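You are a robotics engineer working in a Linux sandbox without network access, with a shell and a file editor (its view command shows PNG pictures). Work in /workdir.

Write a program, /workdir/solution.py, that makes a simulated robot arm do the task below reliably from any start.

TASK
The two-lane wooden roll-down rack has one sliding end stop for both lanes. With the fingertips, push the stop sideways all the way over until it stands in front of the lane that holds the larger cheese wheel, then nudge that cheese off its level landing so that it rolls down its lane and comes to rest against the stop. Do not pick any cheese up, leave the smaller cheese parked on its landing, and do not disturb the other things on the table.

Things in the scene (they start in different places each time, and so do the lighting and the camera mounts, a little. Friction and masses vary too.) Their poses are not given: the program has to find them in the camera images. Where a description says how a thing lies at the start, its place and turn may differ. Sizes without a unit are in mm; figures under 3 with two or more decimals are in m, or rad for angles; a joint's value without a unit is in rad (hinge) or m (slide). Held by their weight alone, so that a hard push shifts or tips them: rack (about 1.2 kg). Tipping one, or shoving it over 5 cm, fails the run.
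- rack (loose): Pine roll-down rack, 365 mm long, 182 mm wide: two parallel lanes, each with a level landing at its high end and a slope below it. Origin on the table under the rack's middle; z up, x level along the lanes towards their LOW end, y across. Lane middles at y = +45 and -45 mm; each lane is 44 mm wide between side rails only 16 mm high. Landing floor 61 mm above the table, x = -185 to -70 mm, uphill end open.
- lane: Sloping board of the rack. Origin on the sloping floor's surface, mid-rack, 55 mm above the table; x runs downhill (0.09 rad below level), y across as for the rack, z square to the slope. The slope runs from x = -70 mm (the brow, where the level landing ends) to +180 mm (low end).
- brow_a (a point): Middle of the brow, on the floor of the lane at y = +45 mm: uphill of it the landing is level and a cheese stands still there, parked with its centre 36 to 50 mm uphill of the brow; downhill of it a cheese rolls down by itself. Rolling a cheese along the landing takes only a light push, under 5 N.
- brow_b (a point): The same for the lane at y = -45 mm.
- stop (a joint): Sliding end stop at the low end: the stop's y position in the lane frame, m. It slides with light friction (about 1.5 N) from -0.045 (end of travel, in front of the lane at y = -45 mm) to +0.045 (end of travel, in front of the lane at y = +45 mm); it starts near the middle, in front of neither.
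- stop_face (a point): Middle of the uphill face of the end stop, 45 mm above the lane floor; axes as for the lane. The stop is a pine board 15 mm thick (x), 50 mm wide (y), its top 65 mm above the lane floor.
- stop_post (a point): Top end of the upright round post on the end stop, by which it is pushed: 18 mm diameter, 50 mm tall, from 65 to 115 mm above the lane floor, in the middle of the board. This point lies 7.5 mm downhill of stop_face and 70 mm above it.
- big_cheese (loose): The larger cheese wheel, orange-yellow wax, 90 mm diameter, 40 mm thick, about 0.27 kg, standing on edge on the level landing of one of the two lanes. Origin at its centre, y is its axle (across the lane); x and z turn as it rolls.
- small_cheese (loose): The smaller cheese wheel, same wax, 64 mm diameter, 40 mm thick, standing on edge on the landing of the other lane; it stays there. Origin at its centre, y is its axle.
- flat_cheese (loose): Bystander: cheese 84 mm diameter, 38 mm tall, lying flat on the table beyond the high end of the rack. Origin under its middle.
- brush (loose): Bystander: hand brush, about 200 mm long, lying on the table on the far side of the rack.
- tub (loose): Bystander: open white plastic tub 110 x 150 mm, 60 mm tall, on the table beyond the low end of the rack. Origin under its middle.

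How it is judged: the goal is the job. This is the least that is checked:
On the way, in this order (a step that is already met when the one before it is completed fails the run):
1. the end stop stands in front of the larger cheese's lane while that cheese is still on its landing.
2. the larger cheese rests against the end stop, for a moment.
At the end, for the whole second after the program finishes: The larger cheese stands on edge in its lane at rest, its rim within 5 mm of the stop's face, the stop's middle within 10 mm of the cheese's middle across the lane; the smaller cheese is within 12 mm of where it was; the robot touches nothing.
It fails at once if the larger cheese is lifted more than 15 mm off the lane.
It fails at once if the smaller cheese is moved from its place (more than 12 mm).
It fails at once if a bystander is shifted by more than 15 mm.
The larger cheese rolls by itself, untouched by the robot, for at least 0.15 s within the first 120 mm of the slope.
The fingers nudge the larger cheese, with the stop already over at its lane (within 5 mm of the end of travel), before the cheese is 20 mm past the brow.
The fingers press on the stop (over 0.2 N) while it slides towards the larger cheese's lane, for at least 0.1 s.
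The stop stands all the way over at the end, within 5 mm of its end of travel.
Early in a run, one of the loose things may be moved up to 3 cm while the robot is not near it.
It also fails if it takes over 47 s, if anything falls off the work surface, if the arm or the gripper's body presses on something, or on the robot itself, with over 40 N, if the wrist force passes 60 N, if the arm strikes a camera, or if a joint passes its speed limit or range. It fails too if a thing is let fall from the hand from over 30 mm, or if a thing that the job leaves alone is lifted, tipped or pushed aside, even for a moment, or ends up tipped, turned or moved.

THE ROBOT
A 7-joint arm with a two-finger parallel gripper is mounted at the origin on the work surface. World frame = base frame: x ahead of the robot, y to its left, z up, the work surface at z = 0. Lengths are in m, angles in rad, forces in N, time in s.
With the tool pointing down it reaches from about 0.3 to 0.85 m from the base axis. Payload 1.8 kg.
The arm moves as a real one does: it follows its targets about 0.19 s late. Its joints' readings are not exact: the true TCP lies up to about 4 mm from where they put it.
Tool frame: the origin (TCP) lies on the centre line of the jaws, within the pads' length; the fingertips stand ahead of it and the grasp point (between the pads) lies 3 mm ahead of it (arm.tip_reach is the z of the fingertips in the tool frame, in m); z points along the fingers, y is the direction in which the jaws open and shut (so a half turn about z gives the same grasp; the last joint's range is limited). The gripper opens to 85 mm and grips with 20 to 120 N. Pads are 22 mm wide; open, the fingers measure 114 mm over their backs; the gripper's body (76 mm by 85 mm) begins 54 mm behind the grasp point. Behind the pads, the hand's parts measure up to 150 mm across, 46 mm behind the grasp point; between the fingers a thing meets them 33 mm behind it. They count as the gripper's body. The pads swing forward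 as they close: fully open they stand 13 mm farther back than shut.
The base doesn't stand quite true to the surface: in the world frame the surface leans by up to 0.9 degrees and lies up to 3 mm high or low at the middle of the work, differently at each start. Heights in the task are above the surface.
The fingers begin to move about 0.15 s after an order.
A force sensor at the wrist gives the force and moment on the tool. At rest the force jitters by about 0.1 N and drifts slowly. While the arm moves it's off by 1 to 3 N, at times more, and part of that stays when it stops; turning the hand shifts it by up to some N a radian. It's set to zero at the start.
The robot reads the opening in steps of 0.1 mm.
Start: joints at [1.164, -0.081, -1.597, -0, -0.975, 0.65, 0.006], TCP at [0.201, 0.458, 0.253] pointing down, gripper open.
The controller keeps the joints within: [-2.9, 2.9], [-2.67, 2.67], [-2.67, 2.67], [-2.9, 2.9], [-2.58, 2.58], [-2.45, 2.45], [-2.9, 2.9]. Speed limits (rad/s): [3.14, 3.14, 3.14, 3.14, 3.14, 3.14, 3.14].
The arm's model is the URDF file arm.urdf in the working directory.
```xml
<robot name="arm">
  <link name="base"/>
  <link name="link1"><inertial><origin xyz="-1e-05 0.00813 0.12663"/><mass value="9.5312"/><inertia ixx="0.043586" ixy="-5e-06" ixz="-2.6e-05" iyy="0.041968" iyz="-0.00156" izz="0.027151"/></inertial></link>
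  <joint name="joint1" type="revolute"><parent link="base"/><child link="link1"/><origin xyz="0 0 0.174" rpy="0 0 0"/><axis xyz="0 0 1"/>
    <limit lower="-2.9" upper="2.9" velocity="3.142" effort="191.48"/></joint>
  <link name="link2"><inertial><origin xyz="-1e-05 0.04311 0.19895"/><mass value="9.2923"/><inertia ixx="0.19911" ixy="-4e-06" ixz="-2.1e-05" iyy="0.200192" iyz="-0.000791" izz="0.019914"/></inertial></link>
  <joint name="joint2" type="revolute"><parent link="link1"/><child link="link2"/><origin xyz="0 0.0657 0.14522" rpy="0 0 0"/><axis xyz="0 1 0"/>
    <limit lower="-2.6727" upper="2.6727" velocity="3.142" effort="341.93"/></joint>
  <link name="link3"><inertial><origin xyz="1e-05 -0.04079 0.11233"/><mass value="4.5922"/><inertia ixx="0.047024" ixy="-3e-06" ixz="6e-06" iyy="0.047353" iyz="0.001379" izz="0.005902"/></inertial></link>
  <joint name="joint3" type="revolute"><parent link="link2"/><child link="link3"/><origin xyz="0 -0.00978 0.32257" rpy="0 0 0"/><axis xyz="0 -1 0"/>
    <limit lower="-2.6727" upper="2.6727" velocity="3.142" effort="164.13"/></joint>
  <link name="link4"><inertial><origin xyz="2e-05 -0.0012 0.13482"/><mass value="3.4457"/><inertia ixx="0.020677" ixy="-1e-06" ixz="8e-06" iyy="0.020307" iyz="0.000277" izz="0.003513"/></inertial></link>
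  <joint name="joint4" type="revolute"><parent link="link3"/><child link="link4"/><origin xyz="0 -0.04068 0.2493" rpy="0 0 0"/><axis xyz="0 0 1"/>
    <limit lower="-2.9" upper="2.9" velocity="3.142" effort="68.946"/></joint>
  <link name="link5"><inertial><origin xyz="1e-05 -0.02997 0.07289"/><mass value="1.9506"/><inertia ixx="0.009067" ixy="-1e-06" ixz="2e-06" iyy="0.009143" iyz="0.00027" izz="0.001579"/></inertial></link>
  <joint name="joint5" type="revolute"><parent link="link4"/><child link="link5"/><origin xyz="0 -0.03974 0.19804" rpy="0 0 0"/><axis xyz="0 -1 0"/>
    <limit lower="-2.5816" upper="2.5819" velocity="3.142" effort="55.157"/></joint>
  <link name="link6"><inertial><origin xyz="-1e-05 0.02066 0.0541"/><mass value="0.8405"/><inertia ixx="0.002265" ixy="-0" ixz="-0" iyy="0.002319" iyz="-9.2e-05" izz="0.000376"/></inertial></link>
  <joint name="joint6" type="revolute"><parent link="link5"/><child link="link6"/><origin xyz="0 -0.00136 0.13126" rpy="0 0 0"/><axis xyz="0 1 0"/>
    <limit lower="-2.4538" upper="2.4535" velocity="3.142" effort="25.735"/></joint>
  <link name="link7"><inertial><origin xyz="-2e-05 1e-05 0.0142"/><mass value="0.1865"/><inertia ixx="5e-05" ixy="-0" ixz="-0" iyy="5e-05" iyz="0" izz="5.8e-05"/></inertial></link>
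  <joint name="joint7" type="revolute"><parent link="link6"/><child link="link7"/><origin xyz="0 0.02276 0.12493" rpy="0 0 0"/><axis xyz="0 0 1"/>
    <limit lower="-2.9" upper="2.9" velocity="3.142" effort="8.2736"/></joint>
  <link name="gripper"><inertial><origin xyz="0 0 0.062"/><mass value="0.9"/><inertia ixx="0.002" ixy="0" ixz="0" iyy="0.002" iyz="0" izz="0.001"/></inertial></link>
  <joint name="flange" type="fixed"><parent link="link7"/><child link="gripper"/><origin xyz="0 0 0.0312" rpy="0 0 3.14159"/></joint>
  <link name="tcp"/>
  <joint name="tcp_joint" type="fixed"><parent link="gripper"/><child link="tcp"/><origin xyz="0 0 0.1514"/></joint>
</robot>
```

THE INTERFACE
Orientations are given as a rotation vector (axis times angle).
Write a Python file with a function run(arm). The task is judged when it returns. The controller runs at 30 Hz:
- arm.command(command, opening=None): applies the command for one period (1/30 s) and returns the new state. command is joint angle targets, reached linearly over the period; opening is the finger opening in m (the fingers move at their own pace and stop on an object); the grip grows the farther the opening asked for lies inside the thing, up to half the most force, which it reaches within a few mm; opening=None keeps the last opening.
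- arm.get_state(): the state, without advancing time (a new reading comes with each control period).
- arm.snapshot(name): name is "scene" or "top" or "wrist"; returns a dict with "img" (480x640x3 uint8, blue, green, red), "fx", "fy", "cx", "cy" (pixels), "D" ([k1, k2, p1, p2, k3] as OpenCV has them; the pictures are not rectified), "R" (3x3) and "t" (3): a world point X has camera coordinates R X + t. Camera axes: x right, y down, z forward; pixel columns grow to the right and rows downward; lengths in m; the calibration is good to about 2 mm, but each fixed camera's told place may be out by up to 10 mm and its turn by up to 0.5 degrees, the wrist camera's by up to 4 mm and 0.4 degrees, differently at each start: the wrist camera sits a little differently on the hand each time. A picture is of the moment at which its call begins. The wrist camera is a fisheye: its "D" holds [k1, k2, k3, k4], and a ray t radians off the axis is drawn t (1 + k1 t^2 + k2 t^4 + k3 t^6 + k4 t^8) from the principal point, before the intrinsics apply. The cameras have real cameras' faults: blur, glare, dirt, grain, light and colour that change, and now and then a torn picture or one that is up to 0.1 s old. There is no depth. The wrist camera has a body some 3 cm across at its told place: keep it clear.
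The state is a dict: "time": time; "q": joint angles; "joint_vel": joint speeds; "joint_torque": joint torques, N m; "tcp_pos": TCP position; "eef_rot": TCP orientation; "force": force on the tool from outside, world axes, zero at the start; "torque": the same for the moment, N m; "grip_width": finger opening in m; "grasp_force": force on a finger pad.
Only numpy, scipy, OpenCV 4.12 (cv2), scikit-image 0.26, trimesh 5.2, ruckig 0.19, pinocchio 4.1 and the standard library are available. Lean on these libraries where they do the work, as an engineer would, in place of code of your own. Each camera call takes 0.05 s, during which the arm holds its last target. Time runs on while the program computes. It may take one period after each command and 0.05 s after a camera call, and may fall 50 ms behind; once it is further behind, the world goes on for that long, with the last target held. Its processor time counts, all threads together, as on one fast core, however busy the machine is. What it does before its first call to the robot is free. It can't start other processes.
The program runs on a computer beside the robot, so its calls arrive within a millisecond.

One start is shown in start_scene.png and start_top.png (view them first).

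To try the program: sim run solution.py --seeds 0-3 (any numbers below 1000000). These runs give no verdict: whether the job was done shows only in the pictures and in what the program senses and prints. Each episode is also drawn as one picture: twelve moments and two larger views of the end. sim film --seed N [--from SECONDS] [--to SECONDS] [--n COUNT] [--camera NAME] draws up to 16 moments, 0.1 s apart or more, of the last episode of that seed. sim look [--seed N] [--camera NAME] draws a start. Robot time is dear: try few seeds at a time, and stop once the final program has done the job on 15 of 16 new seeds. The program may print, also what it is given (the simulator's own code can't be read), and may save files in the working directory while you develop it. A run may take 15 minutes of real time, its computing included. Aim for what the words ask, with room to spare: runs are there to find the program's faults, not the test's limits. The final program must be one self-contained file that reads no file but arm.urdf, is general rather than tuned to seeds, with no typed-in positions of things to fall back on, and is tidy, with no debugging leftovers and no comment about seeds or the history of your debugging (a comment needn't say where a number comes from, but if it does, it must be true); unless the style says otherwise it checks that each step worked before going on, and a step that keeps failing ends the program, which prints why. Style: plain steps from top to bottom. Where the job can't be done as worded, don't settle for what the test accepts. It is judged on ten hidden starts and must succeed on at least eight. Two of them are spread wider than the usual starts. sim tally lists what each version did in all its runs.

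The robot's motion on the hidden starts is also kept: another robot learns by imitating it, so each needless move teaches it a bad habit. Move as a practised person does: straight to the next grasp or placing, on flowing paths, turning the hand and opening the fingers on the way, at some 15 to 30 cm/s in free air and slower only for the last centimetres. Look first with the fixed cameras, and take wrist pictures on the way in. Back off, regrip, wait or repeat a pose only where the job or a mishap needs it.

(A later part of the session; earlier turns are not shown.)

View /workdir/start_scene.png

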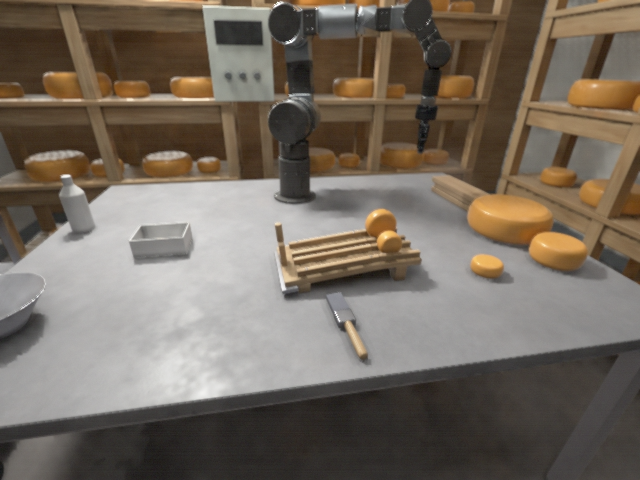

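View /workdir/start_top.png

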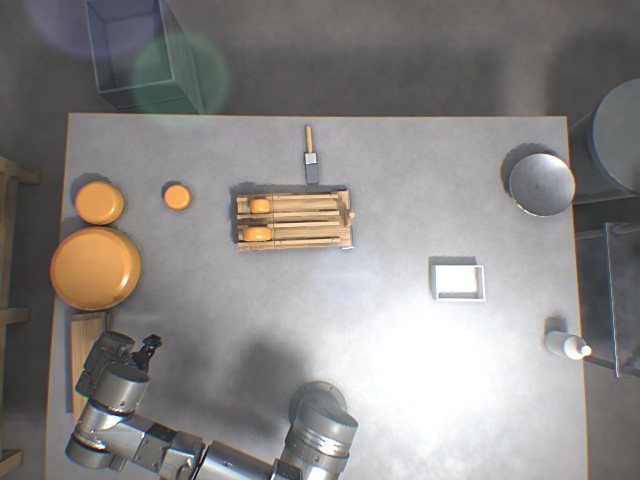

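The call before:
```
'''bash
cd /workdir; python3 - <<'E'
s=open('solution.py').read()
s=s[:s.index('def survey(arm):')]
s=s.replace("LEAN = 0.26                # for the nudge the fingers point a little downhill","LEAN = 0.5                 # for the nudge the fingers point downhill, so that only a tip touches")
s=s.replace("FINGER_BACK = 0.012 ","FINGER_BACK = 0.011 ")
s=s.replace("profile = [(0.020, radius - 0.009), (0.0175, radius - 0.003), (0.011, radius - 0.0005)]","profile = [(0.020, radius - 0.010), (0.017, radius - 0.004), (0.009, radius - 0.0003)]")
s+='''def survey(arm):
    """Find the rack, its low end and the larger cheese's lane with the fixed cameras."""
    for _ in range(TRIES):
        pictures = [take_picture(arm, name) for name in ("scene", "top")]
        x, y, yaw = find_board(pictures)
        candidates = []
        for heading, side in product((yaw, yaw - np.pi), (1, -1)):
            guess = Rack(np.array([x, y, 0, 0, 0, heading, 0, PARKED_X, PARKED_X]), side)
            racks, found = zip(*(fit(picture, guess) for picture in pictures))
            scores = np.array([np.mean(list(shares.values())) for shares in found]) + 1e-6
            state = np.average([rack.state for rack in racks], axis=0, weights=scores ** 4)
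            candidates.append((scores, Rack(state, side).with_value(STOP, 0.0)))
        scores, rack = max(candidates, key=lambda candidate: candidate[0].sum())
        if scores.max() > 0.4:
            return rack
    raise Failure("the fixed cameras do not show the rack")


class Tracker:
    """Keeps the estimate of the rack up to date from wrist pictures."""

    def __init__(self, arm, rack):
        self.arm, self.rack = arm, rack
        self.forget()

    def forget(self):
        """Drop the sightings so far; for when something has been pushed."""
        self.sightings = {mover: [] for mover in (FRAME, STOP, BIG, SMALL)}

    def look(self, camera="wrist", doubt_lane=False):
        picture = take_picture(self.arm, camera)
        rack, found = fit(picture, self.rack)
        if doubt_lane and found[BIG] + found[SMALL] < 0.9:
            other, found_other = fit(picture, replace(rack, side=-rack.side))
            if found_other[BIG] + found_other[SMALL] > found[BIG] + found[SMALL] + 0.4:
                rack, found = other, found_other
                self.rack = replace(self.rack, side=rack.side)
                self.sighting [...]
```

```text
seed 2: ran (14.95 s, 0.08 s of it while the program computed)
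  peaks (forces smoothed over 0.04 s; joint_speed as a share of its limit): {'wrist_N': 4.03, 'joint_speed': 0.3}
  printed:
    /workdir/data/run_1799215436698511913.pkl [('reach_post', 0.18), ('slide_stop', 3.7), ('leave_post', 6.3), ('nudge_cheese', 7.55)]
seed 2 drawn, picture: /workdir/pics/film_18_2.png
1 run
data/run_1799215436698511913.pkl [('reach_post', 0.1833), ('slide_stop', 3.7), ('leave_post', 6.3), ('nudge_cheese', 7.55)]
 1.25 wrist -1 [ 0.5846  0.012  -0.0023  0.      0.0019 -1.7825  0.0063 -0.1185 -0.1112] [0.82 1.   0.64 0.97]
 1.63 wrist -1 [ 0.585   0.0131 -0.0024 -0.0001  0.0037 -1.785   0.0057 -0.1126 -0.1104] [0.95 1.   0.58 0.95]
 2.02 wrist -1 [ 0.5845  0.0151 -0.0023 -0.0049  0.0039 -1.7871  0.0062 -0.1126 -0.1108] [0.86 1.   0.55 0.83]
 2.40 wrist -1 [ 0.5856  0.0168 -0.0011 -0.0016  0.0032 -1.7834  0.006  -0.1154 -0.1104] [0.94 1.   0.63 0.7 ]
 2.78 wrist -1 [ 0.5869  0.0173 -0.0005 -0.0031  0.001  -1.7803  0.0058 -0.1164 -0.1109] [0.96 0.88 0.94 0.83]
 6.73 wrist -1 [ 0.5797  0.0184 -0.0009 -0.      0.0019 -1.8409 -0.0422 -0.1151 -0.1108] [0.91 0.45 0.83 0.61]
 7.12 wrist -1 [ 0.5779  0.0176 -0.0025 -0.0025  0.0009 -1.8426 -0.0431 -0.1164 -0.1114] [0.99 0.96 0.84 0.67]
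 7.50 wrist -1 [ 0.5769  0.017  -0.003  -0.0042  0.0011 -1.8441 -0.0434 -0.1142 -0.1107] [0.97 1.   0.77 0.88]
10.85 wrist -1 [ 0.5759  0.0144 -0.0026 -0.0044  0.0056 -1.8423 -0.0445  0.118  -0.1133] [0.97 1.   0.36 0.79]
10.90 scene -1 [ 0.5901  0.0189 -0.0038 -0.0004  0.0047 -1.8251 -0.0449  0.1206 -0.1071] [0.64 1.   0.73 0.33]
11.15 wrist -1 [ 0.5759  0.0143 -0.0025 -0.0026  0.0046 -1.8432 -0.0441 -0.1179 -0.112 ] [0.97 0.8  0.07 0.71]
11.20 scene -1 [ 0.5908  0.0189 -0.0032 -0.0004  0.0036 -1.8309 -0.0434 -0.115  -0.1063] [0.55 0.78 0.05 0.61]
11.45 wrist -1 [ 0.5759  0.0144 -0.0026 -0.0029  0.0027 -1.8439 -0.0439 -0.1201 -0.1135] [0.96 0.81 0.07 0.72]
11.50 scene -1 [ 0.5905  0.019  -0.0032 -0.0003  0.0035 -1.8321 -0.0428 -0.1156 -0.1067] [0.57 0.78 0.05 0.57]
11.75 wrist -1 [ 0.5759  0.0142 -0.0027 -0.0029  0.0023 -1.844  -0.044  -0.1198 -0.112 ] [0.97 0.81 0.08 0.78]
11.80 scene -1 [ 0.5906  0.019  -0.0032 -0.0004  0.0035 -1.8318 -0.0429 -0.1156 -0.1064] [0.56 0.78 0.05 0.61]
12.05 wrist -1 [ 0.576   0.0145 -0.0024 -0.0027  0.0039 -1.8426 -0.0442 -0.1171 -0.1116] [0.97 0.79 0.07 0.78]
12.10 scene -1 [ 0.5908  0.019  -0.0031 -0.0004  0.0035 -1.8321 -0.0429 -0.1153 -0.1062] [0.56 0.78 0.05 0.61]
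12.35 wrist -1 [ 0.5759  0.0145 -0.0025 -0.0036  0.0035 -1.8428 -0.0443 -0.1166 -0.1124] [0.97 0.8  0.06 0.88]
12.40 scene -1 [ 0.5908  0.0189 -0.0032 -0.0004  0.0035 -1.8323 -0.0429 -0.1156 -0.1064] [0.56 0.78 0.05 0.61]
12.65 wrist -1 [ 0.5759  0.0144 -0.0025 -0.0031  0.0043 -1.843  -0.0442 -0.1162 -0.1119] [0.97 0.8  0.07 0.72]
12.70 scene -1 [ 0.5908  0.0189 -0.0032 -0.0005  0.0035 -1.8313 -0.0432 -0.1143 -0.1067] [0.55 0.78 0.05 0.57]
12.95 wrist -1 [ 0.5759  0.0143 -0.0026 -0.0033  0.004  -1.8432 -0.0442 -0.1161 -0.112 ] [0.97 0.8  0.07 0.81]
13.00 scene -1 [ 0.5909  0.0189 -0.0031 -0.0004  0.0035 -1.8318 -0.0431 -0.1151 -0.1062] [0.56 0.78 0.05 0.61]
13.25 wrist -1 [ 0.5759  0.0143 -0.0026 -0.0029  0.004  -1.8431 -0.0441 -0.115  -0.1119] [0.97 0.8  0.05 0.76]
13.30 scene -1 [ 0.5903  0.019  -0.0033 -0.0003  0.0035 -1.8316 -0.0429 -0.1152 -0.1067] [0.56 0.78 0.05 0.57]
13.55 wrist -1 [ 0.5759  0.0143 -0.0026 -0.0034  0.0038 -1.8432 -0.0442 -0.115  -0.1119] [0.97 0.8  0.05 0.78]
13.60 scene -1 [ 0.5909  0.0189 -0.0031 -0.0005  0.0035 -1.8318 -0.0431 -0.1147 -0.1062] [0.56 0.77 0.05 0.61]
0.217 [-344.5 -471.3  220.9] [-344.4 -472.1  220.3]   0 [ 0.1 -0.3 -0.5] 85.4
0.250 [-343.7 -470.   221. ] [-344.3 -472.1  220.1]   8 [ 0.6  0.1 -0.8] 85.4
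0.283 [-342.5 -468.   221.1] [-344.6 -472.   220.4]  14 [ 0.4 -0.1 -0.5] 85.4
0.317 [-340.9 -465.4  221.2] [-345.  -472.   220.9]  20 [-0.1 -0.2  0. ] 85.4
0.350 [-338.8 -462.1  221.3] [-345.  -471.8  221. ]   4 [-0.3 -0.8  0.3] 84.0
0.383 [-336.4 -458.1  221.5] [-344.3 -471.1  220.3]  37 [-0.2 -1.  -0. ] 79.9
0.417 [-333.5 -453.5  221.7] [-342.9 -469.7  219.1]  69 [-0.5 -0.8 -1.1] 75.5
0.450 [-330.2 -448.2  221.9] [-341.  -467.6  218.2]  88 [-0.2 -0.4 -1.2] 70.9
0.483 [-326.5 -442.3  222.1] [-338.9 -465.   217.9] 100 [-0.4 -0.7 -0.9] 66.2
0.517 [-322.4 -435.7  222.4] [-336.9 -461.7  218.3] 117 [ 0.3 -0.9 -1. ] 61.5
0.550 [-317.8 -428.4  222.6] [-334.8 -457.6  219. ] 140 [-0.8 -0.7  0. ] 56.6
0.583 [-312.8 -420.5  223. ] [-332.4 -452.8  219.8] 163 [-0.6 -0.3 -0. ] 51.6
0.617 [-307.8 -412.7  223.3] [-329.5 -447.5  220.6] 184 [-0.7 -1.2 -0.2] 46.5
0.650 [-302.8 -404.8  223.6] [-326.1 -441.6  221.1] 204 [-0.9 -1.5  0.2] 41.4
0.683 [-297.8 -396.9  223.9] [-322.2 -435.2  221.5] 225 [-0.5 -0.3  0.4] 36.2
0.717 [-292.8 -389.1  224.2] [-317.9 -428.4  221.8] 241 [-0.4 -0.1  0.4] 30.9
0.750 [-287.8 -381.2  224.5] [-313.4 -421.3  222.1] 253 [ 0.3 -0.1 -0.5] 25.5
0.783 [-282.7 -373.4  224.8] [-308.8 -414.   222.4] 260 [ 0.6 -0.7  0.4] 20.1
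0.817 [-277.6 -365.5  225.1] [-304.1 -406.5  222.7] 265 [-0.  -0.2  1. ] 14.9
0.850 [-272.6 -357.7  225.4] [-299.3 -398.9  223. ] 270 [ 0.1 -0.1 -0.1] 9.7
0.883 [-267.5 -349.9  225.7] [-294.5 -391.2  223.4] 273 [0.2 0.7 0.5] 8.1
0.917 [-262.4 -342.1  225.9] [-289.6 -383.5  223.7] 274 [ 0.7  0.  -0. ] 8.0
0.950 [-257.3 -334.3  226.2] [-284.6 -375.7  224.1] 276 [ 0.1 -0.3 -0. ] 8.0
0.983 [-252.2 -326.5  226.5] [-279.6 -367.9  224.4] 277 [-0.  -0.7  0.9] 8.0
1.017 [-247.  -318.7  226.8] [-274.6 -360.2  224.7] 277 [ 0.1 -0.   0.3] 8.0
1.050 [-241.9 -310.9  227.1] [-269.6 -352.4  225. ] 278 [ 0.5 -0.1 -0. ] 8.0
1.083 [-236.7 -303.1  227.4] [-264.5 -344.6  225.3] 279 [ 0.8  0.1 -0.4] 8.0
1.117 [-231.5 -295.4  227.7] [-259.5 -336.8  225.6] 278 [0.1 0.1 0.2] 8.0
1.150 [-226.3 -287.6  227.9] [-254.5 -329.   225.8] 279 [ 0.7 -0.3  0.9] 8.0
1.183 [-221.1 -279.9  228.2] [-249.5 -321.2  226.1] 279 [ 1.  -0.9 -0.7] 8.0
1.217 [-215.9 -272.2  228.5] [-244.3 -313.4  226.4] 278 [ 1.1 -0.7 -0. ] 8.0
1.250 [-206.7 -258.7  229. ] [-239.2 -305.7  226.6] 279 [ 0.6 -0.2 -0.6] 8.0
1.333 [-197.  -245.5  229.3] [-224.5 -286.4  226.4] 291 [ 1.3  0.9 -1.5] 8.0
1.367 [-190.9 -238.3  229.5] [-218.5 -279.4  226.4] 277 [ 1.7  0.9 -1.5] 8.0
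1.400 [-184.8 -231.2  229.6] [-213.2 -273.5  226.5] 236 [ 0.6 -0.2 -1.2] 8.0
1.433 [-178.6 -224.1  229.7] [-207.7 -266.9  226.5] 261 [-0.1 -1.1 -1.2] 8.0
1.467 [-172.5 -217.   229.9] [-201.7 -259.1  226.5] 293 [-0.   0.3 -1.3] 8.0
1.500 [-166.4 -209.8  230. ] [-195.9 -251.5  226.5] 287 [ 0.9  0.9 -1.1] 8.0
1.533 [-160.4 -202.6  230.1] [-190.2 -244.5  226.6] 271 [-0.4 -0.1 -1.6] 8.0
1.567 [-154.5 -195.4  230.3] [-184.4 -237.4  226.8] 275 [-0.4 -1.1 -0.2] 8.0
1.600 [-148.5 -188.1  230.5] [-178.4 -230.   227. ] 285 [-0.5 -0.2 -0.5] 8.0
1.633 [-138.4 -175.3  230.8] [-172.5 -222.8  227.2] 282 [ 0.5  0.3 -0.6] 8.0
1.717 [-128.2 -162.6  231.1] [-157.2 -204.2  227.7] 288 [ 1.2  0.4 -1.1] 8.0
1.750 [-122.3 -155.3  231.3] [-151.3 -196.8  227.8] 283 [ 1.9  1.2 -0.5] 8.0
1.783 [-116.4 -148.1  231.4] [-146.2 -190.8  227.8] 237 [-0.3 -0.9 -0.9] 8.0
1.817 [-110.5 -140.9  231.6] [-140.8 -184.1  228. ] 257 [-1.3 -0.9 -0.9] 8.0
1.850 [-104.6 -133.8  231.8] [-134.7 -176.6  228.3] 293 [ 0.2 -0.1 -0.5] 8.0
1.883 [ -98.6 -126.6  231.9] [-128.7 -169.1  228.4] 289 [0.8 0.2 0.6] 8.0
1.917 [ -92.6 -119.5  232.1] [-123.1 -162.   228.6] 271 [ 0.9 -1.1  0.8] 8.0
1.950 [ -86.5 -112.4  232.2] [-117.3 -155.   228.7] 272 [ 0.2 -1.7 -0.2] 8.0
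1.983 [ -80.4 -105.3  232.3] [-111.4 -147.8  228.8] 281 [-0.  -1.3 -0.6] 8.0
2.017 [-69.6 -93.1 232.6] [-105.4 -140.6  228.9] 280 [-0.1 -1.4 -0.3] 8.0
2.100 [-58.6 -81.1 232.7] [ -90.1 -122.2  229.3] 287 [ 0.2  0.3 -0.4] 8.0
2.133 [-52.2 -74.3 232.8] [ -83.9 -114.9  229.3] 287 [ 0.8  1.  -0.5] 8.0
2.167 [-45.8 -67.6 232.9] [ -78.5 -109.   229.2] 239 [-0.1 -1.3 -0.3] 8.0
2.200 [-39.3 -61.  233. ] [ -72.9 -102.7  229.4] 253 [-1.4 -1.5 -0.9] 8.0
2.233 [-32.7 -54.4 233. ] [-66.6 -95.6 229.6] 287 [-0.4 -0.9 -0.5] 8.0
2.267 [-26.  -47.9 233. ] [-60.  -88.4 229.7] 291 [ 0.7  0.6 -0.3] 8.0
2.300 [-19.2 -41.6 233. ] [-53.8 -81.6 229.7] 278 [ 0.3  0.6 -0.1] 8.0
2.333 [-12.3 -35.3 233. ] [-47.6 -75.  229.7] 272 [-0.4 -0.2 -0.6] 8.0
2.367 [ -5.3 -29.1 232.9] [-41.1 -68.4 229.7] 276 [-0.3 -1.1  0. ] 8.0
2.400 [  7.2 -18.6 232.8] [-34.5 -61.8 229.7] 281 [ 0.1 -1.4 -0. ] 8.0
2.483 [ 19.9  -8.5 232.4] [-17.2 -45.2 229.6] 288 [ 0.5 -0.3  0.3] 8.0
2.517 [ 27.2  -3.  232.2] [-10.1 -38.7 229.4] 287 [1.5 0.9 0.3] 8.0
2.550 [ 34.5   2.4 231.9] [ -3.8 -33.6 229.1] 245 [ 0.8 -1.4  0.1] 8.0
2.583 [ 42.1   7.5 231.5] [  2.5 -28.1 229. ] 250 [-0.8 -1.1 -0.1] 8.0
2.617 [ 49.8  12.5 231.1] [  9.5 -22.1 228.9] 278 [-0.6 -0.7  0.1] 8.0
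2.650 [ 57.6  17.2 230.5] [ 17.1 -16.1 228.8] 289 [ 0.2 -0.3 -0.6] 8.0
2.683 [ 65.7  21.6 229.9] [ 24.5 -10.4 228.4] 281 [ 0.7 -0.9 -0.3] 8.0
2.717 [ 73.9  25.7 229.1] [ 31.8  -5.1 228. ] 270 [-0.3 -0.7 -1. ] 8.0
2.750 [ 82.3  29.5 228.1] [ 39.1   0.1 227.5] 270 [-0.6 -0.6 -1. ] 8.0
2.783 [ 97.3  35.4 226. ] [ 46.8   5.  227. ] 275 [-0.5 -0.5 -1.3] 8.0
2.867 [112.4  40.2 223.1] [ 67.4  16.8 225.2] 285 [ 0.1 -0.5  0.3] 8.0
2.900 [120.6  42.5 221.1] [ 75.9  20.9 224.1] 286 [ 0.7 -0.4 -0.4] 8.0
2.933 [128.3  44.6 218.7] [ 83.5  24.1 222.9] 250 [-0.2 -1.  -0.4] 8.0
2.967 [135.3  46.4 216.1] [ 91.   27.3 221.7] 246 [-0.  -0.2  0.6] 8.0
3.000 [141.8  47.9 213. ] [ 99.2  30.4 220.4] 265 [0.1 0.3 0.4] 8.0
3.033 [147.7  49.2 209.7] [107.7  32.9 218.8] 272 [0.6 0.3 0.8] 8.0
3.067 [152.9  50.1 205.9] [116.   34.8 216.7] 260 [ 0.9 -0.6  0.2] 8.0
3.100 [157.4  50.8 201.9] [123.4  36.6 214.4] 242 [ 0.6 -0.4 -0.2] 8.0
3.133 [161.3  51.2 197.4] [130.3  38.5 211.6] 228 [ 0.7 -0.   0.5] 8.0
3.167 [164.8  51.4 192.4] [136.7  40.3 208.6] 218 [0.7 0.2 0.3] 8.0
3.200 [167.8  51.4 186.5] [142.7  41.6 205.4] 209 [ 1.2 -0.7  0.4] 8.0
3.233 [170.4  51.  179.7] [148.1  43.  201.9] 197 [ 2.1 -0.2 -0.5] 8.0
3.267 [172.3  50.6 173.1] [152.8  44.8 198.5] 182 [ 1.2 -1.  -0.7] 8.0
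3.300 [173.6  50.1 166.9] [157.1  47.2 195.5] 172 [ 1.3 -0.3  0. ] 8.0
3.333 [174.6  49.5 161.2] [160.9  49.8 192.5] 166 [1.3 0.7 0.8] 8.0
3.367 [175.4  48.6 155.9] [164.1  51.6 188.6] 161 [1.4 0.2 1.4] 8.0
3.400 [175.9  47.5 151.1] [166.7  52.2 183.4] 174 [0.9 0.4 1.3] 8.0
3.433 [176.3  46.1 146.9] [168.8  51.6 177.2] 197 [ 0.3 -0.2  0.5] 8.0
3.467 [176.5  44.3 143.3] [170.3  50.2 170.5] 209 [ 0.7 -0.9 -0. ] 8.0
3.500 [176.6  42.2 140.5] [171.6  48.5 164.1] 204 [ 0.5 -0.5 -0.4] 8.0
3.533 [176.7  39.7 138.3] [172.6  46.9 158.2] 185 [ 0.1  0.4 -0.6] 8.0
3.567 [176.7  37.1 136.8] [173.4  45.5 153.2] 159 [ 0.2 -0.4 -0.8] 8.0
3.600 [176.7  34.6 136. ] [174.   44.  148.9] 136 [ 0.7 -0.8 -0.3] 8.0
3.633 [176.7  32.6 135.6] [174.5  42.8 145.1] 122 [ 0.7 -0.5  0.1] 8.0
3.667 [176.7  30.9 135.5] [174.9  41.4 141.3] 122 [ 1.2  0.7 -0.1] 8.0
3.700 [176.7  30.4 135.5] [175.2  39.  137.9] 123 [ 0.9 -0.4 -1. ] 8.0
3.733 [176.7  28.7 135.5] [175.4  36.9 135.8]  91 [ 0.8 -1.  -1.5] 8.0
3.767 [176.7  27.1 135.5] [175.6  35.5 135. ]  50 [ 0.2 -1.  -1. ] 8.0
3.800 [176.7  25.4 135.5] [175.8  34.3 135.1]  35 [ 0.1 -0.4 -0.1] 8.0
3.833 [176.7  23.7 135.5] [175.9  33.3 135.6]  34 [ 0.3 -0.6  0.1] 8.0
3.867 [176.7  22.1 135.5] [176.1  32.2 136.1]  37 [ 0.5 -0.1  0.3] 8.0
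3.900 [176.7  20.4 135.5] [176.2  30.8 136.4]  44 [ 0.3 -0.3  0.2] 8.0
3.933 [176.7  18.7 135.5] [176.3  30.1 136.6]  22 [-0.1  2.  -1.5] 8.0
3.967 [176.7  17.1 135.5] [176.3  28.9 136.6]  34 [-0.1  2.2 -1.7] 8.0
4.000 [176.7  15.4 135.5] [176.3  27.  136.5]  57 [-0.4  1.9 -1.2] 8.0
4.033 [176.7  13.7 135.5] [176.3  24.8 136.5]  66 [-0.   2.  -1.1] 8.0
4.067 [176.7  12.1 135.5] [176.3  22.8 136.4]  62 [-0.1  1.9 -0.8] 8.0
4.100 [176.7  10.4 135.5] [176.3  20.8 136.4]  57 [ 0.   1.4 -0.3] 8.0
4.133 [176.7   8.7 135.5] [176.3  19.1 136.4]  53 [-0.   1.1 -0.1] 8.0
4.167 [176.7   7.1 135.5] [176.3  17.3 136.4]  52 [-0.3  0.6  0.1] 8.0
4.200 [176.6   5.4 135.5] [176.4  15.6 136.4]  53 [-0.5  1.2  0.4] 8.0
4.233 [176.6   3.7 135.5] [176.4  13.8 136.3]  54 [-0.5  1.2  0.5] 8.0
4.267 [176.6   2.1 135.5] [176.4  12.  136.3]  53 [-0.6  1.7  0.6] 8.0
4.300 [176.6   0.4 135.5] [176.4  10.2 136.3]  53 [-0.6  1.6  0.7] 8.0
4.333 [176.6  -1.3 135.5] [176.4   8.5 136.3]  52 [-0.7  1.8  0.9] 8.0
4.367 [176.6  -2.9 135.5] [176.4   6.8 136.3]  52 [-0.5  1.   1.3] 8.0
4.400 [176.6  -4.6 135.5] [176.4   5.  136.2]  52 [-0.4  1.2  1.2] 8.0
4.433 [176.6  -6.3 135.5] [176.5   3.3 136.2]  52 [-0.3  1.3  1. ] 8.0
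4.467 [176.6  -7.9 135.5] [176.6   1.5 136.1]  53 [-0.8  1.1  1.1] 8.0
4.500 [176.6  -9.6 135.5] [176.7  -0.2 136. ]  53 [-0.8  0.8  1.6] 8.0
4.533 [176.6 -11.3 135.5] [176.7  -2.  136. ]  53 [-0.2  0.9  1.4] 8.0
4.567 [176.6 -12.9 135.5] [176.8  -3.7 135.9]  52 [-0.5  1.6  1.1] 8.0
4.600 [176.6 -14.6 135.5] [176.8  -5.4 135.9]  51 [-0.2  1.5  1.5] 8.0
4.633 [176.6 -16.2 135.5] [176.8  -7.1 135.9]  50 [-0.1  1.3  1.8] 8.0
4.667 [176.6 -17.5 135.5] [176.8  -8.8 135.9]  50 [-0.2  1.5  1.8] 8.0
4.700 [176.6 -18.7 135.5] [176.8 -10.4 135.9]  50 [0.2 1.4 1.9] 8.0
4.733 [176.6 -19.7 135.5] [176.8 -12.1 135.9]  50 [-0.1  1.7  2. ] 8.0
4.767 [176.6 -20.6 135.5] [176.8 -13.7 135.9]  47 [-0.2  1.4  1.5] 8.0
4.800 [176.6 -21.4 135.5] [176.8 -15.1 135.9]  44 [-0.2  1.3  1.4] 8.0
4.833 [176.6 -22.1 135.5] [176.8 -16.5 135.9]  40 [-0.1  1.4  1.5] 8.0
4.867 [176.6 -22.7 135.5] [176.8 -17.7 135.8]  36 [0.3 1.2 1.5] 8.0
4.900 [176.6 -23.2 135.5] [176.8 -18.8 135.8]  32 [0.4 1.1 1.4] 8.0
4.933 [176.6 -23.6 135.5] [176.8 -19.7 135.8]  28 [0.4 0.8 1.4] 8.0
4.967 [176.6 -24.  135.5] [176.8 -19.9 135.8]   6 [0.3 2.3 1.2] 8.0
5.000 [176.6 -24.4 135.5] [176.8 -20.3 135.9]  12 [0.2 2.6 0.3] 8.0
5.033 [176.6 -24.8 135.5] [176.7 -21.2 135.8]  28 [0.  1.9 0.8] 8.0
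5.067 [176.6 -25.2 135.5] [176.7 -22.1 135.8]  26 [0.1 1.6 1.7] 8.0
5.100 [176.5 -25.6 135.5] [176.7 -22.5 135.7]  12 [0.1 2.6 1.8] 8.0
5.133 [176.5 -26.  135.5] [176.7 -22.8 135.8]  10 [0.1 2.8 1.5] 8.0
5.167 [176.5 -26.4 135.5] [176.6 -23.5 135.8]  21 [0.1 2.3 1.6] 8.0
5.200 [176.5 -26.8 135.5] [176.6 -24.2 135.7]  21 [-0.2  2.1  2.3] 8.0
5.233 [176.5 -27.2 135.5] [176.7 -24.6 135.7]  11 [-0.   2.5  2.3] 8.0
5.267 [176.5 -27.6 135.5] [176.6 -25.  135.7]  12 [-0.1  2.8  2.3] 8.0
5.300 [176.5 -28.  135.5] [176.6 -25.5 135.7]  17 [-0.3  2.4  2.2] 8.0
5.333 [176.5 -28.4 135.5] [176.6 -26.1 135.6]  17 [-0.2  2.3  2.3] 8.0
5.367 [176.5 -28.8 135.5] [176.6 -26.6 135.6]  14 [-0.3  2.4  2.7] 8.0
5.400 [176.5 -29.2 135.5] [176.6 -27.1 135.6]  14 [-0.4  2.6  2.9] 8.0
5.433 [176.5 -29.6 135.5] [176.6 -27.7 135.6]  19 [-0.4  2.3  2.7] 8.0
5.467 [176.5 -30.  135.5] [176.6 -28.3 135.5]  17 [0.1 2.2 2.4] 8.0
5.500 [176.5 -30.4 135.5] [176.6 -28.7 135.4]  13 [0.2 2.1 2.5] 8.0
5.533 [176.5 -30.8 135.5] [176.7 -29.  135.4]  10 [0.  2.2 2.4] 8.0
5.567 [176.5 -31.2 135.5] [176.6 -29.3 135.4]   9 [-0.2  2.4  2.4] 8.0
5.600 [176.5 -31.6 135.5] [176.6 -29.7 135.4]  10 [-0.3  2.4  2.2] 8.0
5.633 [176.5 -32.  135.5] [176.6 -30.1 135.4]  12 [-0.2  2.4  2.3] 8.0
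5.667 [176.5 -32.4 135.5] [176.6 -30.5 135.4]  13 [-0.1  2.6  2.1] 8.0
5.700 [176.5 -32.8 135.5] [176.6 -30.9 135.4]  12 [-0.2  2.6  2.4] 8.0
5.733 [176.5 -33.2 135.5] [176.6 -31.3 135.4]  12 [-0.1  2.6  2.3] 8.0
5.767 [176.5 -33.6 135.5] [176.6 -31.7 135.4]  12 [-0.   2.6  2.4] 8.0
5.800 [176.5 -34.  135.5] [176.6 -32.1 135.4]  12 [-0.3  2.6  2.2] 8.0
5.833 [176.5 -34.4 135.5] [176.5 -32.5 135.4]  12 [-0.4  2.5  2.2] 8.0
5.867 [176.5 -34.8 135.5] [176.5 -32.8 135.4]  12 [-0.   2.4  2.1] 8.0
5.900 [176.5 -35.2 135.5] [176.5 -33.2 135.4]  12 [-0.3  2.5  2.1] 8.0
5.933 [176.5 -35.6 135.5] [176.5 -33.6 135.4]  12 [-0.2  2.3  1.9] 8.0
5.967 [176.5 -36.  135.5] [176.5 -34.  135.4]  12 [-0.5  2.2  2. ] 8.0
6.000 [176.5 -36.4 135.5] [176.5 -34.4 135.4]  12 [-0.4  2.4  1.9] 8.0
6.033 [176.5 -36.8 135.5] [176.5 -34.8 135.4]  12 [-0.7  2.2  2.1] 8.0
6.067 [176.5 -37.2 135.5] [176.5 -35.2 135.4]  12 [-0.5  2.2  2.1] 8.0
6.100 [176.5 -37.6 135.5] [176.5 -35.6 135.4]  12 [-0.6  2.4  1.8] 8.0
6.133 [176.5 -38.  135.5] [176.5 -36.  135.4]  12 [-0.5  2.4  1.8] 8.0
6.167 [176.5 -38.4 135.5] [176.5 -36.4 135.4]  12 [-0.5  2.4  1.9] 8.0
6.200 [176.5 -38.8 135.5] [176.5 -36.8 135.4]  12 [-0.7  2.6  1.7] 8.0
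6.233 [176.5 -39.2 135.5] [176.5 -37.2 135.4]  12 [-0.4  2.5  1.8] 8.0
6.267 [176.5 -39.6 135.5] [176.5 -37.6 135.5]  12 [-0.2  2.7  1.8] 8.0
6.300 [176.5 -37.6 135.5] [176.5 -38.  135.5]  12 [-0.4  2.8  1.6] 8.0
6.333 [176.2 -35.9 135.9] [176.5 -38.4 135.5]  12 [-0.5  2.5  1.4] 8.0
6.367 [175.4 -33.8 137.1] [176.5 -38.8 135.5]  11 [-0.6  1.8  1.1] 8.0
6.400 [174.  -31.4 138.9] [176.5 -38.9 135.5]   2 [-0.2  1.7  1.2] 8.0
6.433 [172.  -28.8 141.4] [176.6 -38.9 135.4]   3 [-0.2  2.1  1.6] 8.0
6.467 [169.4 -26.1 144.5] [176.5 -38.9 135.5]   4 [-0.3  1.7 -0.1] 8.0
6.500 [166.  -23.6 148.3] [176.5 -38.9 135.8]  10 [ 1.1  0.6 -1.8] 8.0
6.533 [161.8 -21.5 152.7] [176.2 -38.7 136.4]  20 [ 1.6  0.1 -1.3] 8.0
6.567 [156.9 -19.8 157.8] [175.1 -37.7 137.8]  59 [ 1.4 -1.2 -1.5] 8.0
6.600 [151.2 -18.7 163.3] [173.1 -35.3 140.2] 120 [ 2.2 -1.2 -1.4] 8.0
6.633 [144.7 -18.3 169.1] [170.4 -31.9 143.6] 164 [ 1.9 -0.9 -1.2] 8.0
6.667 [137.4 -18.3 174.9] [167.  -28.6 147.6] 186 [ 2.  -0.6 -1.5] 8.0
6.700 [129.7 -18.7 180.2] [163.  -25.6 152.2] 205 [ 0.8  0.1 -1.3] 8.0
6.733 [115.7 -20.  188.4] [158.1 -22.9 157.2] 224 [ 0.9  0.9 -1.1] 8.0
6.817 [100.6 -23.  194.9] [142.4 -18.7 170.2] 250 [0.4 1.4 1. ] 8.0
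6.850 [ 91.6 -25.7 198. ] [134.6 -18.2 174.6] 270 [-0.9  0.8  1.1] 8.0
6.883 [ 82.4 -28.3 200.5] [128.  -18.5 178.3] 226 [1.  0.9 1.2] 8.0
6.917 [ 73.1 -30.7 202.5] [121.3 -19.9 181.5] 225 [2.5 0.2 0.8] 8.0
6.950 [ 63.7 -32.9 204.1] [113.2 -21.8 184.8] 269 [ 1.6 -0.1 -0.1] 8.0
6.983 [ 54.3 -34.8 205.3] [104.  -23.6 188.2] 300 [1.  0.2 0.4] 8.0
7.017 [ 44.9 -36.4 206.2] [ 94.7 -25.1 191.6] 300 [-0.   0.2 -0. ] 8.0
7.050 [ 35.5 -37.8 206.9] [ 85.6 -26.7 194.8] 292 [-0.1 -0.1 -0.2] 8.0
7.083 [ 26.1 -39.1 207.3] [ 76.6 -28.7 198. ] 294 [ 0.5 -0.7  0.2] 8.0
7.117 [  9.8 -40.7 207.7] [ 67.3 -30.3 201.3] 299 [0.2 0.1 0.8] 8.0
7.200 [ -6.6 -42.3 207.6] [ 42.9 -33.  206.3] 301 [0.7 0.1 1. ] 8.0
7.233 [-15.9 -43.2 207.3] [ 32.8 -34.4 206.6] 307 [-1.5 -0.1  0.5] 8.0
7.267 [-25.1 -44.1 206.9] [ 24.5 -36.3 206.9] 253 [ 1.3 -0.9  1. ] 8.0
7.300 [-34.4 -44.9 206.5] [ 16.5 -37.6 207.2] 244 [ 1.6 -0.1  0.7] 8.0
7.333 [-43.7 -45.6 206.1] [  7.5 -38.6 207.3] 274 [ 1.1 -0.9 -0.3] 8.0
7.367 [-53.  -46.4 205.6] [ -2.4 -39.5 207.3] 296 [ 0.4 -1.1  0.3] 8.0
7.400 [-62.3 -47.  205. ] [-12.1 -40.5 207.1] 294 [ 0.1 -0.7 -0.1] 8.0
7.433 [-71.6 -47.7 204.5] [-21.4 -41.4 206.8] 281 [ 1.1 -0.4  0.5] 8.0
7.467 [-80.8 -48.3 203.9] [-30.5 -42.4 206.4] 274 [0.8 0.  0.2] 8.0
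7.500 [-81.5 -48.4 203.8] [-39.7 -43.2 205.9] 277 [ 0.4  0.2 -0.2] 8.0
7.583 [-82.7 -48.3 203.7] [-62.3 -45.2 203.5] 275 [-1.5  0.4  0.9] 8.0
7.617 [-84.6 -48.3 203.4] [-68.8 -46.4 202.2] 200 [-1.4 -0.5  0.1] 8.0
7.650 [-87.3 -48.1 203.1] [-73.1 -47.2 201.3] 134 [-0.6 -1.1 -0.6] 8.0
7.683 [-90.8 -47.9 202.6] [-76.1 -47.3 201.1]  92 [ 0.2 -0.3 -0.4] 8.0
7.717 [-95.  -47.7 202.1] [-78.5 -47.2 201.4]  72 [ 0.4 -0.4 -0.8] 8.0
7.750 [-100.   -47.4  201.3] [-80.9 -47.2 202.1]  73 [ 0.8 -0.6 -0.6] 8.0
7.783 [-105.8  -47.1  200.4] [-83.6 -47.1 202.8]  84 [ 1.1 -1.3 -0.3] 8.0
7.817 [-112.3  -46.7  199.3] [-86.8 -46.7 203.3]  98 [ 1.2 -1.   0.7] 8.0
7.850 [-119.5  -46.3  197.9] [-90.6 -46.3 203.4] 114 [ 2.  -1.1  0.2] 8.0
7.883 [-127.5  -45.8  196.3] [-94.9 -45.9 203.2] 132 [ 1.9 -0.7  0.7] 8.0
7.917 [-136.2  -45.3  194.3] [-99.8 -45.7 202.6] 147 [ 1.4 -0.6  0.5] 8.0
7.950 [-144.7  -44.8  192.1] [-105.1  -45.6  201.7] 162 [ 1.5 -1.   0.2] 8.0
7.983 [-152.6  -44.3  189.7] [-111.   -45.6  200.7] 180 [ 0.9 -1.   0.9] 8.0
8.017 [-160.   -43.9  187. ] [-117.5  -45.6  199.3] 198 [ 0.9 -0.5  1. ] 8.0
8.050 [-166.7  -43.5  184.1] [-124.4  -45.6  197.5] 215 [ 0.7 -0.9  1. ] 8.0
8.083 [-172.7  -43.1  180.9] [-132.   -45.2  195.4] 236 [ 0.3 -0.9  0.9] 8.0
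8.117 [-177.9  -42.8  177.3] [-139.7  -44.7  192.8] 244 [-0.   0.1  1.3] 8.0
8.150 [-182.4  -42.5  173.4] [-147.2  -44.2  190. ] 240 [ 0.7 -0.   0.7] 8.0
8.183 [-186.2  -42.3  169.2] [-154.2  -43.9  187. ] 231 [ 0.5 -0.2  0.9] 8.0
8.217 [-189.3  -42.1  164.5] [-160.7  -43.6  183.7] 219 [ 0.2 -0.7  0.3] 8.0
8.250 [-191.9  -42.   159.2] [-166.7  -43.4  180.1] 208 [-0.6 -0.3  0.3] 8.0
8.283 [-193.9  -41.8  153.2] [-172.   -43.2  176.3] 197 [-0.2 -0.9  0.3] 8.0
8.317 [-195.3  -41.7  146.2] [-176.8  -43.   172.2] 187 [-0.4 -0.5  0.4] 8.0
8.350 [-196.   -41.7  138.8] [-180.9  -42.7  167.8] 182 [-0.6 -0.5  0.5] 8.0
8.383 [-196.3  -41.7  131.8] [-184.4  -42.6  163. ] 180 [-0.6  0.   0.5] 8.0
8.417 [-196.3  -41.7  125.4] [-187.   -42.8  157.9] 172 [-0.2  0.4  0.6] 8.0
8.450 [-196.   -41.7  119.4] [-188.7  -43.4  152.3] 176 [ 0.6 -0.   0.4] 8.0
8.483 [-195.5  -41.7  113.9] [-190.1  -43.4  146.1] 191 [0.2 0.2 0.3] 8.0
8.517 [-194.6  -41.8  109. ] [-191.2  -43.1  139.6] 196 [ 0.3 -0.3  0.2] 8.0
8.550 [-193.4  -41.8  104.6] [-191.8  -42.9  133.3] 190 [-0.2 -0.4 -0.8] 8.0
8.583 [-191.7  -41.9  100.9] [-192.6  -42.   127.7] 173 [ 0.7 -0.4 -1.7] 8.0
8.617 [-189.7  -42.1   97.9] [-193.5  -40.7  122.9] 151 [ 0.2 -0.4 -1.4] 8.0
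8.650 [-187.3  -42.2   95.5] [-194.   -39.5  118.8] 129 [ 0.2  0.  -0. ] 8.0
8.683 [-184.5  -42.4   93.6] [-194.2  -38.6  114.9] 121 [-0.   0.1  0.3] 8.0
8.717 [-181.5  -42.6   92.6] [-194.2  -38.3  110.8] 123 [-0.2  0.6 -0.4] 8.0
8.750 [-178.9  -42.7   92.1] [-193.5  -38.8  106.8] 123 [-0.6  0.8 -0.7] 8.0
8.783 [-176.6  -42.9   92. ] [-192.   -40.2  103.2] 124 [-0.1 -0.6 -0.4] 8.0
8.817 [-174.3  -43.    91.9] [-189.7  -41.4  100.1] 121 [ 0.2 -0.7  0.1] 8.0
8.850 [-172.   -43.2   91.9] [-187.1  -42.2   96.9] 125 [-0.2 -0.9  0.3] 8.0
8.883 [-169.7  -43.3   91.9] [-184.  -43.   94.] 131 [-0.  -0.6 -0.8] 8.0
8.917 [-167.3  -43.5   91.9] [-180.7  -43.8   91.8] 123 [ 0.4 -0.8 -1.3] 8.0
8.950 [-165.   -43.6   91.9] [-177.6  -44.3   90.6]  99 [ 0.7 -1.1 -1.2] 8.0
8.983 [-162.7  -43.7   91.9] [-175.2  -44.4   90.4]  74 [ 0.7 -0.8 -0.4] 8.0
9.017 [-160.3  -43.9   91.9] [-173.2  -44.2   90.7]  60 [ 0.5 -0.9 -0.1] 8.0
9.050 [-158.   -44.    91.9] [-171.4  -43.9   91.2]  57 [ 0.4 -0.3  0.2] 8.0
9.083 [-155.7  -44.2   91.9] [-169.8  -43.7   91.6]  51 [-1.2 -0.6 -0. ] 8.0
9.117 [-153.4  -44.3   91.9] [-167.9  -43.5   92.1]  59 [-0.3  0.2  0.8] 8.0
9.150 [-151.   -44.5   91.9] [-165.7  -43.8   92.3]  65 [-1.  -0.3  1. ] 8.0
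9.183 [-148.7  -44.6   91.9] [-163.2  -43.8   92.5]  75 [-1.  -0.1  0.6] 8.0
9.217 [-146.4  -44.8   91.9] [-160.6  -43.9   92.5]  79 [-1.  -0.1  0.3] 8.0
9.250 [-144.   -44.9   91.9] [-157.9  -44.1   92.4]  82 [-1.  -0.3  0.7] 8.0
9.283 [-141.7  -45.1   91.9] [-155.2  -44.2   92.3]  80 [-0.4 -0.2  0.7] 8.0
9.317 [-139.4  -45.2   91.9] [-152.6  -44.4   92.2]  78 [-0.5 -0.4  0.8] 8.0
9.350 [-137.1  -45.3   91.9] [-150.1  -44.6   92.1]  76 [-1.  -0.1  1.2] 8.0
9.383 [-134.7  -45.5   91.9] [-147.7  -44.7   92. ]  73 [-0.6 -0.6  1. ] 8.0
9.417 [-132.4  -45.6   91.9] [-145.2  -44.9   92. ]  73 [-0.5 -0.6  0.6] 8.0
9.450 [-130.1  -45.8   91.9] [-142.7  -45.1   92. ]  76 [-0.3 -0.3  0.5] 8.0
9.483 [-127.7  -45.9   91.9] [-140.2  -45.2   92. ]  76 [-0.1 -0.6 -0.1] 8.0
9.517 [-125.4  -46.1   91.9] [-137.7  -45.4   91.9]  75 [ 0.6 -0.5 -0.2] 8.0
9.550 [-123.1  -46.2   92. ] [-135.3  -45.6   91.9]  73 [ 0.1 -0.1 -0.3] 8.0
9.583 [-120.8  -46.4   92. ] [-132.9  -45.7   91.9]  71 [ 0.3 -0.1 -0.3] 8.0
9.617 [-118.4  -46.5   92. ] [-130.6  -45.8   91.9]  69 [ 0.4 -0.5 -0.2] 8.0
9.650 [-116.1  -46.6   92. ] [-128.3  -45.9   91.9]  69 [0.5 0.1 0.2] 8.0
9.683 [-113.8  -46.8   92. ] [-126.  -46.   92.]  69 [ 0.3  0.  -0.1] 8.0
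9.717 [-113.6  -46.8   92. ] [-123.8  -46.1   92. ]  68 [0.  0.  0.5] 8.0
9.750 [-113.4  -46.8   92.9] [-121.6  -46.2   92.1]  66 [ 0.2 -0.  -0.1] 8.0
9.783 [-113.2  -46.8   94.5] [-119.4  -46.4   92.3]  67 [ 0.8 -0.7 -0.1] 8.0
9.817 [-113.   -46.8   97. ] [-117.4  -46.6   92.4]  58 [ 0.9 -0.5 -0.6] 8.0
9.850 [-112.9  -46.9  100.2] [-116.   -46.7   92.7]  45 [ 0.5 -0.3 -0.4] 8.0
9.883 [-113.   -46.9  104.2] [-114.9  -47.    93.2]  36 [ 0.4 -0.4 -0.7] 8.0
9.917 [-113.1  -46.8  109. ] [-114.2  -47.2   94.2]  37 [ 0.8 -0.7 -0.7] 8.0
9.950 [-113.4  -46.8  114.6] [-113.9  -47.3   95.7]  46 [ 0.6 -0.7 -0.8] 8.0
9.983 [-113.8  -46.8  120.6] [-113.8  -46.9   97.7]  62 [ 0.2 -0.5 -0.3] 8.0
10.017 [-114.3  -46.8  126.6] [-113.5  -46.9  100.3]  77 [-0.5 -0.2 -0. ] 8.0
10.050 [-114.9  -46.7  132.5] [-112.7  -47.9  103.4] 103 [ 0.2 -0.2 -0.1] 8.0
10.083 [-115.6  -46.7  138.5] [-111.8  -49.   107.2] 122 [ 0.8 -1.1 -0.9] 8.0
10.117 [-116.3  -46.7  144.4] [-111.5  -49.4  111.8] 138 [ 1.1 -0.9 -1.6] 8.0
10.150 [-117.1  -46.6  150.4] [-111.7  -49.   117.3] 166 [ 0.6 -1.1 -1.1] 8.0
10.183 [-117.9  -46.6  156.3] [-112.2  -48.   123.5] 189 [ 1.1 -0.9 -0.8] 8.0
10.217 [-118.7  -46.5  161.8] [-113.   -46.9  130. ] 199 [ 0.6 -0.3  0.1] 8.0
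10.250 [-119.4  -46.5  166.7] [-113.7  -46.1  136.6] 199 [ 1.1 -0.1  0.3] 8.0
10.283 [-120.1  -46.4  171.2] [-114.3  -45.4  142.9] 193 [ 0.7 -0.   0.2] 8.0
10.317 [-120.8  -46.4  175.2] [-115.   -45.1  148.9] 182 [ 0.7 -0.  -0.3] 8.0
10.350 [-121.4  -46.4  178.8] [-115.9  -45.   154.6] 171 [ 0.7 -0.2  0.1] 8.0
10.383 [-121.9  -46.3  181.9] [-117.   -45.   159.7] 159 [ 0.2 -0.8  0.4] 8.0
10.417 [-122.3  -46.3  184.5] [-118.   -45.1  164.5] 145 [ 0.5 -0.8  0.5] 8.0
10.450 [-122.7  -46.3  186.7] [-119.   -45.2  168.8] 133 [ 0.2 -0.6  0.3] 8.0
10.483 [-123.   -46.3  188.4] [-119.8  -45.4  172.7] 119 [ 0.2 -0.8  0.2] 8.0
```

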